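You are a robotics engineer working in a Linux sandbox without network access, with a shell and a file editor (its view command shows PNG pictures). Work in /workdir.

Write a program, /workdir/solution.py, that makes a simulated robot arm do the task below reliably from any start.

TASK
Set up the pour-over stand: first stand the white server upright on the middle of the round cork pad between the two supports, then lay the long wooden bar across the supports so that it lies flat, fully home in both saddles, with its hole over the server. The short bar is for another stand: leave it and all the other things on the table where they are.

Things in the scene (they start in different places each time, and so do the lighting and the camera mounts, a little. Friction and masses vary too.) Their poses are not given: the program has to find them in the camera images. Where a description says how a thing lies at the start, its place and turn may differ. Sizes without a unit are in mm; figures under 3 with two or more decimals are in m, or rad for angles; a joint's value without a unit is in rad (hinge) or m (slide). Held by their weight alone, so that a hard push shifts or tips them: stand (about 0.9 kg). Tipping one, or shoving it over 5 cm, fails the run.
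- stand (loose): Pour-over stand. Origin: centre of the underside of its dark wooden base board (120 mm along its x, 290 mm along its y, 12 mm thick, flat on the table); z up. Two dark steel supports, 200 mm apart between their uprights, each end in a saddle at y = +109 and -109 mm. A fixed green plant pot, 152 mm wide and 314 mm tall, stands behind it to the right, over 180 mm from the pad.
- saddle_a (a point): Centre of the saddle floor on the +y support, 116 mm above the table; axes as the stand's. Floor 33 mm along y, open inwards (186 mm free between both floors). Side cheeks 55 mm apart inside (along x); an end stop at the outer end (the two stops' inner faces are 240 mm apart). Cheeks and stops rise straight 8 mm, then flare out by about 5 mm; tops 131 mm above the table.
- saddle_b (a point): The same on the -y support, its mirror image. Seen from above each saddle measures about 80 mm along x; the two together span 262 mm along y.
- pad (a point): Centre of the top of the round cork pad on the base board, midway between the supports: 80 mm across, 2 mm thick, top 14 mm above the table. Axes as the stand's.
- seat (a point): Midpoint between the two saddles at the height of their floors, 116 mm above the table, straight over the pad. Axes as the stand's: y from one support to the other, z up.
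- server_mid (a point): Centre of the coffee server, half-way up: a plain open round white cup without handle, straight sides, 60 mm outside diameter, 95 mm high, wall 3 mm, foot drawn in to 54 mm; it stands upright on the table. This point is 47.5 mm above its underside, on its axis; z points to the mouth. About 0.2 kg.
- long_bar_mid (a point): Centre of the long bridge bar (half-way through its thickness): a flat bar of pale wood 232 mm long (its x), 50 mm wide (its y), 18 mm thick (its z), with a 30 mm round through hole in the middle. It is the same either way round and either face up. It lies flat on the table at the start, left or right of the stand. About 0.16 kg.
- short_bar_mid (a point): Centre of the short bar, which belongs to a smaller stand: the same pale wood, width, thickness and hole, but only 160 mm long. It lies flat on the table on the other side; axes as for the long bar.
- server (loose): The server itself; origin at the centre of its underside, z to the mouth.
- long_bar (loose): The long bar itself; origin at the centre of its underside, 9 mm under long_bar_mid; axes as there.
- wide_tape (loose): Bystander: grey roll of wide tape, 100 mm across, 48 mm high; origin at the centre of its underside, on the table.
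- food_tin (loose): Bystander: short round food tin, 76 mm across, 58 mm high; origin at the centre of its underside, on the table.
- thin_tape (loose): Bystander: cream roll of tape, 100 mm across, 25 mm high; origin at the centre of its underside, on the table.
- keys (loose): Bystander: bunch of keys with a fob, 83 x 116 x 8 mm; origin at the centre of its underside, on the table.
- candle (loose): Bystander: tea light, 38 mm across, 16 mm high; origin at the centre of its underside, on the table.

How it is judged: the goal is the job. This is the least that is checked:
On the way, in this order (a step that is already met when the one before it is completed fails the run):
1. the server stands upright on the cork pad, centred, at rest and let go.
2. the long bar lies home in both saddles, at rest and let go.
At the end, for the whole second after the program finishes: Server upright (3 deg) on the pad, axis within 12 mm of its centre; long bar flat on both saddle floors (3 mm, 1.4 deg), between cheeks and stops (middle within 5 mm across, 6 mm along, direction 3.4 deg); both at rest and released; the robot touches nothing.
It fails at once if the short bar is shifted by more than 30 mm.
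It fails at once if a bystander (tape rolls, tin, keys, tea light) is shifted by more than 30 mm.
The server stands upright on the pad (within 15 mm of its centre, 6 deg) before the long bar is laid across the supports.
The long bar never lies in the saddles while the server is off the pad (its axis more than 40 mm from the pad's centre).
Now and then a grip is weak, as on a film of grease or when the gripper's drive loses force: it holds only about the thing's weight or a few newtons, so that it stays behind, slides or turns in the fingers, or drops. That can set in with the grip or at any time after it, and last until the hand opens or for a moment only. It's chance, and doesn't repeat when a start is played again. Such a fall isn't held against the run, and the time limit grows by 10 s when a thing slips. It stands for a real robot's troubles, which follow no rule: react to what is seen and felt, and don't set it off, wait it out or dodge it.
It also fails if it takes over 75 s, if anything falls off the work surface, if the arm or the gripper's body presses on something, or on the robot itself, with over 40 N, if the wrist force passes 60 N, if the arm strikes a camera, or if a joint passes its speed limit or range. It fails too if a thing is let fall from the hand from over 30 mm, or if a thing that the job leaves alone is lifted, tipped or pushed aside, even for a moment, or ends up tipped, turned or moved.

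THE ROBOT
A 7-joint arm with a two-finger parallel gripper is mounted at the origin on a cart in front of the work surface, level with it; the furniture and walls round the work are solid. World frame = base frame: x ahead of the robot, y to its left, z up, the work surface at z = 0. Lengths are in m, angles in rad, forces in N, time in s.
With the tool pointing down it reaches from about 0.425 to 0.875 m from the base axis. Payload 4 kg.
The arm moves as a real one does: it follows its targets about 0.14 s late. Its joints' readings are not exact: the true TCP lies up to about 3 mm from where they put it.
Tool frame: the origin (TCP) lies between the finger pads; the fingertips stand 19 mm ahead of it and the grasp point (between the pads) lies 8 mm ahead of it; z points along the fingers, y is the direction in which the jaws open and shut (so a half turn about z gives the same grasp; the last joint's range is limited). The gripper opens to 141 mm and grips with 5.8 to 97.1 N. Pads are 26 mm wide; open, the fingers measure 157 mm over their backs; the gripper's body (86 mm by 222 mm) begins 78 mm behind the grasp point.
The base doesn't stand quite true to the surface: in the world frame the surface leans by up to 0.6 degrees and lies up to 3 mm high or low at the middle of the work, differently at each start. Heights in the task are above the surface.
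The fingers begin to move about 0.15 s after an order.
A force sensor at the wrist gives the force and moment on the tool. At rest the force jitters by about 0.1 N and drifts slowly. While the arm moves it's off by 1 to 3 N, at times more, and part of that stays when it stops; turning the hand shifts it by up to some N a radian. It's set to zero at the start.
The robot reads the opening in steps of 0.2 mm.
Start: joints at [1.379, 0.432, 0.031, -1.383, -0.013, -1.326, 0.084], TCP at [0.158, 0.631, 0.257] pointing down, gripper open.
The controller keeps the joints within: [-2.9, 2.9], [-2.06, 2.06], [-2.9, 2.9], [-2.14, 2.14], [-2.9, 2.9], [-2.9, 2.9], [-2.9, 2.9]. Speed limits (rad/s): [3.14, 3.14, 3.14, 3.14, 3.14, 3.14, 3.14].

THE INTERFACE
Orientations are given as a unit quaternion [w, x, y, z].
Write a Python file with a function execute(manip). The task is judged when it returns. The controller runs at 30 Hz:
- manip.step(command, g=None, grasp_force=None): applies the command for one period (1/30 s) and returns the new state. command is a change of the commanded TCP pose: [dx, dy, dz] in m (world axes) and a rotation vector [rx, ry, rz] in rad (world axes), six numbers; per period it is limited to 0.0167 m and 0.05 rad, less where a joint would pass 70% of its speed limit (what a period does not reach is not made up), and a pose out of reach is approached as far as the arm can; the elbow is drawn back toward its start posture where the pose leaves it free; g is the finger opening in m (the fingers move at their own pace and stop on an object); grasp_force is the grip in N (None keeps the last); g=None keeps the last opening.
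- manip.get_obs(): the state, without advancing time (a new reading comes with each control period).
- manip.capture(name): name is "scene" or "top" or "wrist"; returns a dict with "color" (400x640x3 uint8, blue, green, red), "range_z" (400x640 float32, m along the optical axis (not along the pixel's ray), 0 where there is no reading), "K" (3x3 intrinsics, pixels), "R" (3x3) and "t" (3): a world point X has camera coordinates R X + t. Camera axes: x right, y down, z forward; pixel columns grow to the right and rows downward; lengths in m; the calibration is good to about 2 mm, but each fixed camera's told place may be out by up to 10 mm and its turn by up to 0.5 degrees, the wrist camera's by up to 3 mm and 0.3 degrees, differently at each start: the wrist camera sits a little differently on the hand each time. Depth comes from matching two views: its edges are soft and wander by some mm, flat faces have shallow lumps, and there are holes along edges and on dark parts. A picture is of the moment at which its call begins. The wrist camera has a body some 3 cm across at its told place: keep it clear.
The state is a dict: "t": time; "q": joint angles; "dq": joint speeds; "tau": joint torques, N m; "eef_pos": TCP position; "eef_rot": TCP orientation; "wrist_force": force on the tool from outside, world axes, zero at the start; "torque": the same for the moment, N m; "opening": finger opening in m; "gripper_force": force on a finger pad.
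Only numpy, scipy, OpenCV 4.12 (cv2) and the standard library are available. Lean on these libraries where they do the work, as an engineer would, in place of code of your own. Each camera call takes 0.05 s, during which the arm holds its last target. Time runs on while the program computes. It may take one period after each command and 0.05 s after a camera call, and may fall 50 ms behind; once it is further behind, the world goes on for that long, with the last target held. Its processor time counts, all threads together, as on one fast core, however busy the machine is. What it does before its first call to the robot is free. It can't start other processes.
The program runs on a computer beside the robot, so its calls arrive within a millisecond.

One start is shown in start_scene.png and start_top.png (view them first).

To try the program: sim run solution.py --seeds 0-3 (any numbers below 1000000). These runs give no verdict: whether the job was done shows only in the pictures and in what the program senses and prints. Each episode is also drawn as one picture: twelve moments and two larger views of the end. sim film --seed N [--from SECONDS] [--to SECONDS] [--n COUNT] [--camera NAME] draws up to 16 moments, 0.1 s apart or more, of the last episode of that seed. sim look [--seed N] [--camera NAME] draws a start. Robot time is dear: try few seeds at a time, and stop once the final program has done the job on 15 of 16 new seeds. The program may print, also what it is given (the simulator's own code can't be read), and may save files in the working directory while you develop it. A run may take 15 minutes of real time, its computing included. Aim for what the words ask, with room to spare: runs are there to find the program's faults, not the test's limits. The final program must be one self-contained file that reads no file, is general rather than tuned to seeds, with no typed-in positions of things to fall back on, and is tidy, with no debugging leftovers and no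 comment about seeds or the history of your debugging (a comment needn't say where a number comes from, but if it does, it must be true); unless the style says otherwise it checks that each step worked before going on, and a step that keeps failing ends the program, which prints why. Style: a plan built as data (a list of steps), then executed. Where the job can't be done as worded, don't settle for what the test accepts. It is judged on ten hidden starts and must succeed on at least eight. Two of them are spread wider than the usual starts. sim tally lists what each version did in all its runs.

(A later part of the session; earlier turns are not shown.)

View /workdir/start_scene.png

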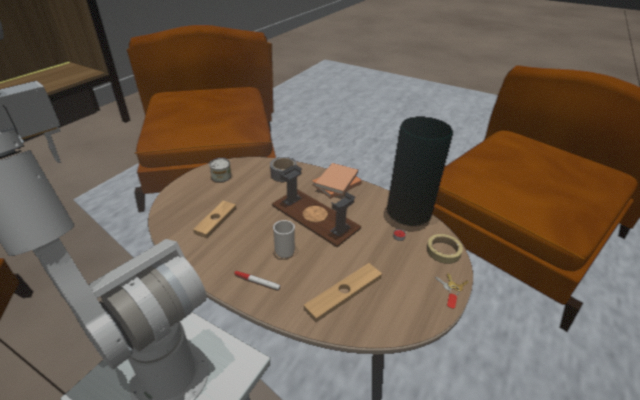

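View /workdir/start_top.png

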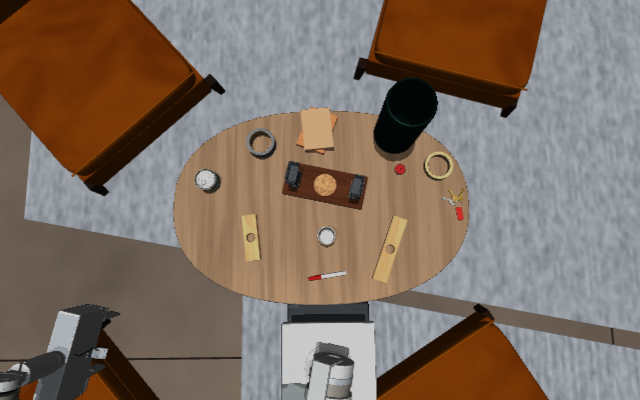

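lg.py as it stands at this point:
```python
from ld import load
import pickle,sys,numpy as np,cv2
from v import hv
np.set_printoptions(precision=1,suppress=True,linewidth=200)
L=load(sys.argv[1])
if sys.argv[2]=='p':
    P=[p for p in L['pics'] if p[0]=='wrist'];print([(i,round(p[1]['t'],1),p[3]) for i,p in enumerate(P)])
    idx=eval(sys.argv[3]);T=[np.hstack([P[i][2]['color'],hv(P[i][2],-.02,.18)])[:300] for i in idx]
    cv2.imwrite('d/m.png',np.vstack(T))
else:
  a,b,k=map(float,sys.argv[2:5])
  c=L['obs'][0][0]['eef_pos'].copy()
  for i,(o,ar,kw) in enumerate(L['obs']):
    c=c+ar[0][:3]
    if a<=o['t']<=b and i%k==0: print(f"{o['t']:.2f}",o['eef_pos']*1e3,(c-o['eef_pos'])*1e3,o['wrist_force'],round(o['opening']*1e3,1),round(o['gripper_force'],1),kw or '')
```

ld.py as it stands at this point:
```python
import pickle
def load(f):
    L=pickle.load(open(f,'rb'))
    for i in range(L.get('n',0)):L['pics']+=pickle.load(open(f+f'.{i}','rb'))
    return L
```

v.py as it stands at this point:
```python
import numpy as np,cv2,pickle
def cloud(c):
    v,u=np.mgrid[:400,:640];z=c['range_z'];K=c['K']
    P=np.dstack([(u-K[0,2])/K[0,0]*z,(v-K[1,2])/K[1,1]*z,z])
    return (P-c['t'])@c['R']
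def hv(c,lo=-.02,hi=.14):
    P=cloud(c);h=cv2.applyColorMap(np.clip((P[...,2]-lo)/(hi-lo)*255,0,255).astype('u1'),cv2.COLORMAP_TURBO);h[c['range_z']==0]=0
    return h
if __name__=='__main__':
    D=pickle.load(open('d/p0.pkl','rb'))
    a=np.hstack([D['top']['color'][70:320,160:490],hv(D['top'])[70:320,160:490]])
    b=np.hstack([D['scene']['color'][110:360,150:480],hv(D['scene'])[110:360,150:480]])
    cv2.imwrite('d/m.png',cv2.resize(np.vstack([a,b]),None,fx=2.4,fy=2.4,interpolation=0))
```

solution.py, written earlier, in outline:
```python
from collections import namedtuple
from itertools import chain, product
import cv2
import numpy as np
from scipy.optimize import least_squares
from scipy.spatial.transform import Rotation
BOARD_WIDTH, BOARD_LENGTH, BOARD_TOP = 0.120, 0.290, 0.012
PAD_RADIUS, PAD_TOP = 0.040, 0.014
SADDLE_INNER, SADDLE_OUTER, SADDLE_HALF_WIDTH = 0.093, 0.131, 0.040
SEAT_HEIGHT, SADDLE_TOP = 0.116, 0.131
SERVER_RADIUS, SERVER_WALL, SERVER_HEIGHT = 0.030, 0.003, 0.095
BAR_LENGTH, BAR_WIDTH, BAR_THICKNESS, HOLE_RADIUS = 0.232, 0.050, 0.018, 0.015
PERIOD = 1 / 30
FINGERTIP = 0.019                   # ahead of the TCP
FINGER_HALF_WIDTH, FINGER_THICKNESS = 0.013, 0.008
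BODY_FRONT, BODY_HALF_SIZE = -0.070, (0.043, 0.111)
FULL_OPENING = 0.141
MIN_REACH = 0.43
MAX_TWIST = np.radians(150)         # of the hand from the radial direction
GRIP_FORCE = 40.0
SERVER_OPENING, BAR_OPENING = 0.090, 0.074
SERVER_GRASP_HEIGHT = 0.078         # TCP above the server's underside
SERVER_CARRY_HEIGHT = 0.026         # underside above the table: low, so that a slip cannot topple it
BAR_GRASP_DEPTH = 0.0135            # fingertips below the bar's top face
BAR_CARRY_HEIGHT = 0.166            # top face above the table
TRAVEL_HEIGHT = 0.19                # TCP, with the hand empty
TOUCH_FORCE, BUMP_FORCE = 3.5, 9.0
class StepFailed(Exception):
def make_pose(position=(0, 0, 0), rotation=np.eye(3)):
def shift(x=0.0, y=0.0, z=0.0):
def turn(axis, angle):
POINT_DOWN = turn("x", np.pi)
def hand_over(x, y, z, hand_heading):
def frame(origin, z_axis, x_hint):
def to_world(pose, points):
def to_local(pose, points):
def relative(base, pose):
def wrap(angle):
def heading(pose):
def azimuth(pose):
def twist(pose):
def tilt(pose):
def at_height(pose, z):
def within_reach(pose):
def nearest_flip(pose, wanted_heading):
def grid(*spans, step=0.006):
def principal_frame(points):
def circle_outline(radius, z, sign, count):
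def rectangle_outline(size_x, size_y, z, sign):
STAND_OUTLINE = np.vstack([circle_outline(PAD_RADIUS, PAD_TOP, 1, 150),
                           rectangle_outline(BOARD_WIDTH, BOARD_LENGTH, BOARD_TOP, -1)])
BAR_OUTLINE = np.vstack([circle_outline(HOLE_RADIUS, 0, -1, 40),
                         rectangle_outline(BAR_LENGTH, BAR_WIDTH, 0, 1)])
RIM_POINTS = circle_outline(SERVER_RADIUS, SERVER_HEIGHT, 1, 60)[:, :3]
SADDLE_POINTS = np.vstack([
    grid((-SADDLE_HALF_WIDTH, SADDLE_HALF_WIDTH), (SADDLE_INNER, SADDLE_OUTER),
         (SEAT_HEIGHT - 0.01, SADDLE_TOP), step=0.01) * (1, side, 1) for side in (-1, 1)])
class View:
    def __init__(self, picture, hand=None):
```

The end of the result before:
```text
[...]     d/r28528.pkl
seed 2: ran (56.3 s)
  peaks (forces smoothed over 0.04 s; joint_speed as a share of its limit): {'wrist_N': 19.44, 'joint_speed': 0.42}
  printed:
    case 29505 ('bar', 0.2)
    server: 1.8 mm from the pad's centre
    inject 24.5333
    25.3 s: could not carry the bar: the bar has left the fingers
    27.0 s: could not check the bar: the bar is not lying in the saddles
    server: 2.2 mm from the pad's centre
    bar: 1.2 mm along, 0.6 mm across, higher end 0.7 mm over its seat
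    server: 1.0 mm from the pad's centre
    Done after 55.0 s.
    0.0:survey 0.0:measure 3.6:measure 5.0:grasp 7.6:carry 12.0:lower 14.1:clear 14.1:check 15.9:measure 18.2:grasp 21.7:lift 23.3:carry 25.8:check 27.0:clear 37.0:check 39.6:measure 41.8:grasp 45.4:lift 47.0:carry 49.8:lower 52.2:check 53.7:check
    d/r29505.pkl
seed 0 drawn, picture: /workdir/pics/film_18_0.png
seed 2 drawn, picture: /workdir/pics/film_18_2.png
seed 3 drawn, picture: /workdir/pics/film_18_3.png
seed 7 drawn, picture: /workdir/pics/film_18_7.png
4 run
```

```bash
cd /workdir; python3 lg.py d/r28790.pkl 27.5 30 3; python3 - <<'E'
from ld import load
from v import *
T=[]
for f in ('d/r28790.pkl','d/r29447.pkl','d/r28528.pkl','d/r29505.pkl'):
    P=load(f)['pics'];a=[p for p in P if p[3]=='check the bar'][0][2];b=[p for p in P if p[3].startswith('clear')]
    print([(p[0],round(p[1]['t'],1)) for p in b])
    b=[p for p in b if p[0]=='wrist'][-1][2]
    T.append(np.hstack([a['color'],b['color']])[:300])
cv2.imwrite('d/m.png',np.vstack(T))
E
```

View /workdir/d/m.png

View /workdir/pics/film_18_7.png

```text
27.58 [617.5  25.4 369.4] [ 0.3 -0.5 -0.1] [-0.2  0.  -0. ] 140.5 0.0 
27.68 [617.4  25.2 369.3] [ 0.3 -0.2 -0.1] [-0.1 -0.1  0. ] 140.5 0.0 
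27.83 [617.4  25.8 369.3] [ 1.7  0.1 -1.6] [-0.2  0.2  0.2] 140.5 0.0 
27.93 [617.7  25.5 369.5] [ 7.5  4.5 -8.8] [-0.2 -0.5  0. ] 140.5 0.0 
28.03 [621.3  26.9 365.9] [ 11.9   8.5 -14.4] [-0.3 -0.1  1.2] 140.5 0.0 
28.13 [629.4  30.8 356.6] [ 11.    9.3 -13.1] [-0.6 -0.1 -0.3] 140.5 0.0 
28.23 [637.9  35.8 347.1] [ 5.5  6.4 -7.2] [-0.6  0.5 -0.6] 140.5 0.0 
28.33 [641.9  40.5 341.6] [ 1.4  1.6 -1.7] [ 0.5  0.  -0.4] 140.5 0.0 
28.43 [643.   41.5 340.5] [ 0.3  0.6 -0.5] [-0.3 -0.3 -0.2] 140.5 0.0 
28.53 [643.3  41.4 340.5] [ 0.1  0.7 -0.5] [-0.2  0.1  0.1] 140.5 0.0 
28.68 [643.3  41.6 340.4] [-0.5  2.3 -2.6] [-0.2  0.1 -0.1] 140.5 0.0 
28.78 [644.3  41.5 340.1] [ -3.9  10.7 -12.7] [-0.1 -0.1  1.3] 137.4 0.0 
28.88 [642.9  41.1 332.6] [ -6.7  25.3 -22.7] [ 0.  -3.9  1. ] 125.1 0.0 
28.98 [637.7  56.4 316.6] [ -7.   28.8 -29.9] [-0.7 -2.3  1.1] 111.2 0.0 
29.08 [634.6  78.8 295. ] [-10.3  28.3 -35.5] [1.  0.6 2.1] 97.0 0.0 
29.18 [628.3 100.1 269.2] [-11.1  31.1 -39.3] [ 0.  -0.3  0.5] 82.7 0.0 
29.28 [621.7 122.5 240.5] [-11.8  33.3 -41. ] [ 0.3 -0.1  0.4] 75.0 0.0 
29.38 [614.5 147.7 210.4] [-11.6  32.  -40.5] [ 0.7 -0.1  0.9] 74.1 0.0 
29.48 [607.  173.  180.6] [-10.6  28.7 -37.8] [0.5 0.8 0.8] 74.1 0.0 
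29.58 [599.9 196.  154.1] [ -9.   24.4 -34.6] [-0.2  6.8 31. ] 74.1 25.0 
[('wrist', 28.5)]
[('wrist', 27.9)]
[('wrist', 31.2), ('scene', 31.3), ('top', 31.3), ('wrist', 33.2), ('wrist', 34.8), ('wrist', 36.2)]
[('wrist', 28.1)]
```

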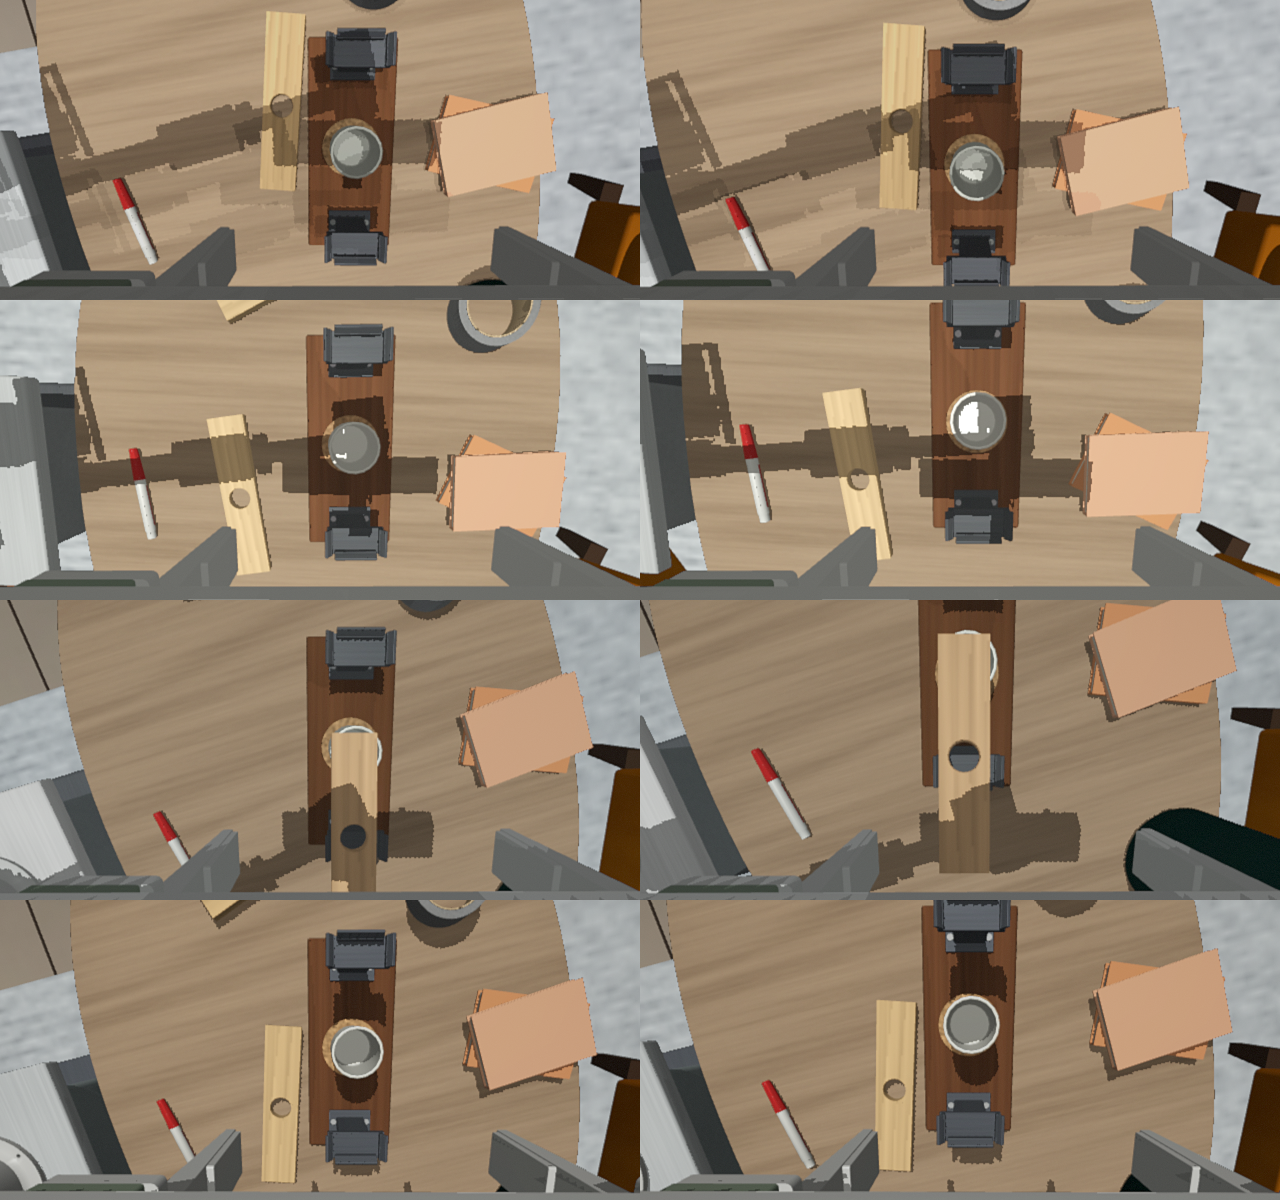

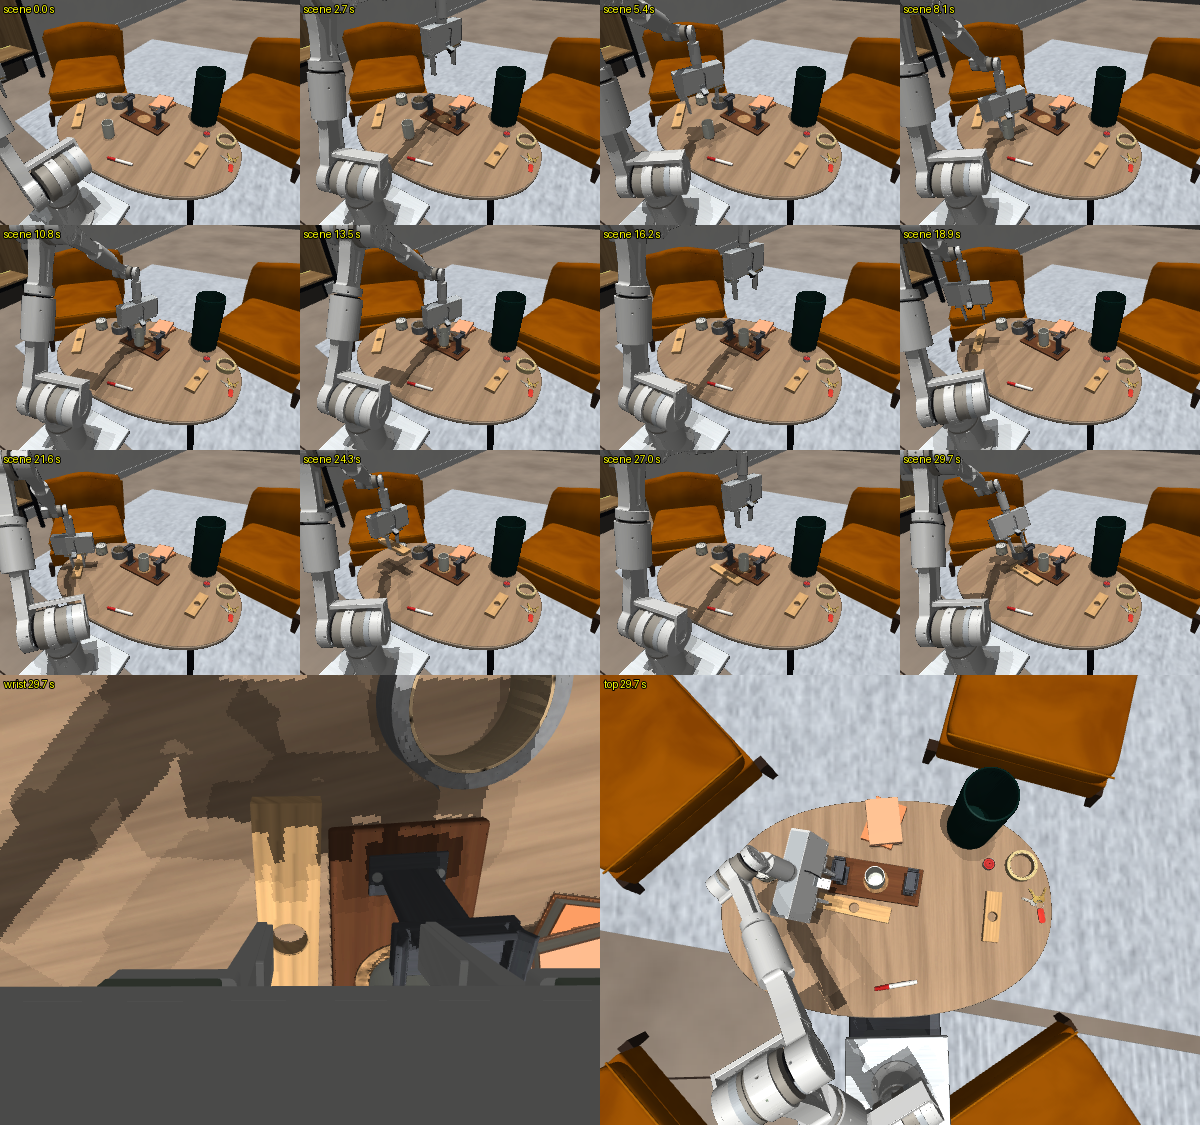

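```bash
cd /workdir; cat > pk.py <<'E'
import sys,pickle,numpy as np
np.set_printoptions(precision=1,suppress=True)
for f in sys.argv[1:]:
    L=pickle.load(open(f,'rb'));print(f);ev=L['ev']+[(999,'')]
    for (a,n),(b,_) in zip(ev,ev[1:]):
        O=[o for o,_,_ in L['obs'] if a<o['t']<=b]
        if O:
            o=max(O,key=lambda o:np.linalg.norm(o['wrist_force']))
            if np.linalg.norm(o['wrist_force'])>7:print('  ',n,round(o['t'],1),o['wrist_force'],o['eef_pos']*1e3,round(o['opening']*1e3))
E
python3 pk.py d/r29447.pkl d/r28528.pkl d/r29505.pkl; python3 lg.py d/r29447.pkl 29.6 32.6 3
cat > off3.py <<'E'
import sys
from ld import load
from solution import *
np.set_printoptions(precision=1,suppress=True)
def hp(o): return make_pose(o['eef_pos'],Rotation.from_quat(np.roll(o['eef_rot'],-1)).as_matrix())
old=View.snap
def snap(s,p,o):
    r=old(s,p,o)
    if o is BAR_OUTLINE: print('     inl',np.sum(abs(o[r[1],3:])>.7,0),'hole',r[1][:40].sum(),end='')
    return r
View.snap=snap
for f in sys.argv[1:]:
  L=load(f);print(f)
  for n,o,c,ev in L['pics']:
    if n!='wrist':continue
    if ev in('lift the bar','carry the bar'):
        h=fit_held_bar(View(c,hp(o)),shift(z=.0055)@POINT_DOWN);print(' ',ev,None if h is None else (h[:3,3]*1e3,np.degrees(h[2,:2])))
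    if ev=='measure the bar':
        v=View(c,hp(o)).level();b=find_bar(v);print(' ',ev,b is not None and fit_bar(v,b) is not None)
E
python3 off3.py d/r1848.pkl d/r1727.pkl d/r963.pkl d/r2020.pkl d/r28528.pkl d/r29447.pkl d/r29505.pkl
```

```text
d/r29447.pkl
   lower the server 12.0 [-0.7 -0.   7.6] [608.4  86.9  91.2] 58
   clear a stray bar away 36.1 [-2.6  5.  31.5] [ 405.6 -236.9   23.1] 50
   lower the bar 51.6 [-0.9  0.   8.5] [606.8  87.  142.4] 50
d/r28528.pkl
   lower the server 13.3 [0.7 1.8 8.3] [596.3  75.8  94.1] 60
   clear a stray bar away 44.3 [ 1.6  0.3 23.6] [ 420.7 -333.5   26.2] 50
   lower the bar 63.8 [-0.6  0.9  7.4] [595.7  75.8 144.8] 50
d/r29505.pkl
   clear a stray bar away 36.1 [-0.2  1.7 21.7] [ 342.8 -277.9   19.3] 50
29.68 [450.7  30.2  61.8] [-0.7 -1.1 -8.2] [-0.1  0.2 -1.3] 73.9 0.0 
29.78 [450.6  29.7  59.6] [-0.6 -0.6 -8.5] [-0.1  0.1 -0.6] 73.9 0.0 
29.88 [450.7  29.7  57.4] [ -0.7  -0.5 -10.8] [ 0.2 -0.3 -0.1] 73.9 0.0 
29.98 [450.6  29.9  53.4] [ -0.7  -0.8 -12.7] [-0.3 -0.2 -0.1] 73.9 0.0 
30.08 [450.4  30.1  48.1] [ -0.5  -0.9 -13.4] [-0.2  0.3 -0.5] 73.9 0.0 
30.18 [450.2  30.2  42.1] [ -0.3  -1.  -12.9] [-0.2 -0.1 -0.5] 73.9 0.0 
30.28 [450.1  30.3  36.5] [ -0.2  -1.1 -11.3] [-0.5 -0.2 -0.5] 73.9 0.0 
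30.38 [450.   30.3  32.2] [-0.1 -1.1 -8.5] [-0.3 -0.2 -0.7] 73.9 0.0 
30.48 [450.   30.3  30. ] [-0.1 -1.1 -6.2] [-0.2 -0.2 -0.9] 73.9 0.0 
30.58 [450.1  30.3  29.5] [-0.2 -1.2 -5.7] [-0.2 -0.1 -0.5] 73.9 0.0 
30.68 [450.1  30.3  29.4] [-0.1 -2.2 -5.7] [-0.2  0.1 -0.5] 73.9 0.0 
30.78 [450.1  30.   29.3] [-0.1 -1.9 -5.6] [-0.2  0.  -0.3] 73.9 0.0 
30.88 [450.   29.7  29.2] [-0.  -1.6 -5.5] [-0.1  0.  -0.3] 73.9 0.0 
30.98 [449.9  29.4  29. ] [ 0.  -1.4 -7. ] [-0.4  0.1 -0.1] 73.9 0.0 
31.08 [450.2  29.   28. ] [-0.3 -1.  -7.6] [-0.  -0.1 -0.4] 73.9 0.0 
31.18 [450.5  28.8  26.5] [-0.5 -0.8 -7.8] [-0.1  0.1 -0.3] 73.9 0.0 
31.28 [450.3  28.9  24.9] [-0.3 -0.8 -6.3] [-0.3  0.2 -0.6] 73.9 0.0 
31.38 [450.2  28.9  24.4] [-0.3 -0.9 -5.7] [-0.1  0.1 -0.6] 73.9 0.0 
31.48 [450.2  29.   24.3] [-0.3 -0.9 -5.6] [-0.1  0.1 -0.5] 73.9 0.0 
31.58 [450.2  29.1  24.2] [-0.2 -1.  -5.6] [-0.1  0.1 -0.4] 73.4 0.0 
31.68 [450.1  29.1  24.2] [-0.2 -1.1 -5.6] [-0.2  0.1 -0.5] 63.0 0.0 
31.78 [450.1  29.2  24.2] [-0.2 -1.1 -5.5] [-0.8 -0.8 -0.6] 49.8 38.6 
31.88 [450.1  29.2  24.2] [-0.1 -1.1 -5.5] [-0.1  0.1 -0.2] 49.8 40.0 
31.98 [450.1  29.2  24.2] [-0.1 -1.1 -3.6] [ 0.2  0.1 -0.4] 49.8 40.0 
32.08 [449.4  29.1  24.3] [ 0.6 -1.   5.4] [ 1.  0. -3.] 49.8 40.0 
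32.18 [445.4  28.3  29.9] [ 4.5 -0.2 15. ] [-1.1  0.5 -3.3] 49.8 40.0 
32.28 [446.2  27.   43.6] [ 3.7  1.2 20.7] [ 0.1  0.3 -2.4] 49.8 40.0 
32.38 [448.5  27.3  61.8] [ 1.4  0.9 24.4] [-0.4 -0.1 -2.6] 49.8 40.0 
32.48 [448.4  27.5  82.5] [ 1.5  0.7 26. ] [-0.4 -0.7 -2.5] 49.8 40.0 
32.58 [448.7  27.7 104.4] [ 1.2  0.6 25.3] [ 0.2 -0.7 -2.4] 49.8 40.0 
d/r1848.pkl
     inl [ 43 128] hole 33  measure the bar True
     inl [29 79] hole 34  lift the bar (array([-2.4, -2.5,  5.3]), array([-0.1, -0.4]))
     inl [ 45 129] hole 35  measure the bar True
     inl [26 79] hole 31  lift the bar (array([-3.4, -2.6,  5.9]), array([0.1, 0.2]))
     inl [27 79] hole 32  lift the bar (array([-3.3, -2.6,  5.9]), array([0.1, 0.1]))
     inl [19 70] hole 25  carry the bar (array([-3.3, -2.6,  5.9]), array([ 0.1, -0. ]))
     inl [27 72] hole 33  carry the bar (array([-3.2, -2.6,  5.9]), array([0.1, 0.1]))
d/r1727.pkl
     inl [ 40 126] hole 28  measure the bar True
     inl [22 74] hole 27  lift the bar (array([0. , 0.3, 5.3]), array([ 0. , -0.1]))
     inl [22 73] hole 27  lift the bar (array([0.1, 0.3, 5.2]), array([0., 0.]))
     inl [23 63] hole 27  carry the bar (array([-0.3,  0.2,  5.3]), array([0., 0.]))
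     inl [23 70] hole 27  carry the bar (array([-0.2,  0.2,  5.3]), array([0. , 0.1]))
d/r963.pkl
     inl [ 38 126] hole 33  measure the bar True
     inl [26 78] hole 32  lift the bar (array([-0.3, -1.2,  4. ]), array([-0.1,  0.4]))
     inl [27 82] hole 33  lift the bar (array([-0.3, -1.2,  3.9]), array([-0.1,  0.3]))
     inl [25 73] hole 30  carry the bar (array([-0.3, -1.3,  4. ]), array([-0.1,  0.5]))
     inl [25 69] hole 31  carry the bar (array([ 0.1, -1.2,  4.1]), array([-0.1,  0.4]))
d/r2020.pkl
     inl [ 25 125] hole 23  measure the bar True
     inl [25 80] hole 31  lift the bar (array([-0.6, -0.3,  6.6]), array([-0. ,  0.6]))
     inl [25 79] hole 31  lift the bar (array([-0.5, -0.4,  6.6]), array([0. , 0.5]))
     inl [24 77] hole 30  carry the bar (array([-0.4, -0.4,  6.6]), array([0. , 0.5]))
     inl [23 77] hole 29  carry the bar (array([-0.5, -0.5,  6.7]), array([0. , 0.5]))
d/r28528.pkl
     inl [ 41 134] hole 35  measure the bar True
     inl [32 74] hole 34  lift the bar (array([-1.6,  0.3,  5.2]), array([-0.1,  0.1]))
     inl [31 73] hole 32  lift the bar (array([-1.5,  0.2,  5.2]), array([-0.1,  0.2]))
     inl [34 70] hole 35  carry the bar (array([-1.3,  0.1,  5.2]), array([-0.1, -0. ]))
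     inl [ 43 128] hole 36  measure the bar True
     inl [30 74] hole 33  lift the bar (array([-1.6,  0.3,  5.4]), array([-0. , -0.2]))
     inl [31 76] hole 33  lift the bar (array([-1.6,  0.2,  5.4]), array([-0. , -0.3]))
     inl [32 68] hole 34  carry the bar (array([-1.5,  0.2,  5.4]), array([-0.1, -0.2]))
     inl [25 72] hole 28  carry the bar (array([-1.6,  0.2,  5.5]), array([-0.1, -0.3]))
d/r29447.pkl
     inl [ 42 123] hole 36  measure the bar True
     inl [27 70] hole 29  lift the bar (array([-1.2, -0.6,  6.5]), array([-0.1, -0.3]))
     inl [24 72] hole 28  lift the bar (array([-1.1, -0.7,  6.5]), array([-0.1, -0.1]))
     inl [24 65] hole 26  carry the bar (array([-1.2, -0.5,  6.5]), array([-0.1, -0.2]))
     inl [ 46 131] hole 39  measure the bar True
     inl [26 67] hole 30  lift the bar (array([-1.7, -0.6,  6.8]), array([-0.1, -0.3]))
     inl [25 71] hole 30  lift the bar (array([-1.6, -0.5,  6.8]), array([-0.1, -0.3]))
     inl [24 61] hole 26  carry the bar (array([-1.7, -0.5,  6.9]), array([-0.2, -0.2]))
     inl [27 63] hole 31  carry the bar (array([-1.6, -0.5,  6.9]), array([-0. , -0.4]))
d/r29505.pkl
     inl [ 43 127] hole 39  measure the bar True
     inl [28 81] hole 34  lift the bar (array([-3.9,  0.1,  5.4]), array([0.2, 0.5]))
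     inl [26 80] hole 32  lift the bar (array([-4. ,  0.1,  5.5]), array([0.1, 0.2]))
     inl [27 79] hole 32  carry the bar (array([-3.8,  0.1,  5.5]), array([0.1, 0.2]))
     inl [ 44 130] hole 40  measure the bar True
     inl [29 81] hole 35  lift the bar (array([-4.1,  0.2,  5.8]), array([ 0.1, -0.4]))
     inl [30 80] hole 36  lift the bar (array([-4.1,  0.2,  5.8]), array([ 0.2, -0. ]))
     inl [27 76] hole 30  carry the bar (array([-4.1,  0.3,  5.9]), array([0.1, 0.1]))
     inl [27 79] hole 33  carry the bar (array([-4.1,  0.1,  6. ]), array([0.2, 0.1]))
```

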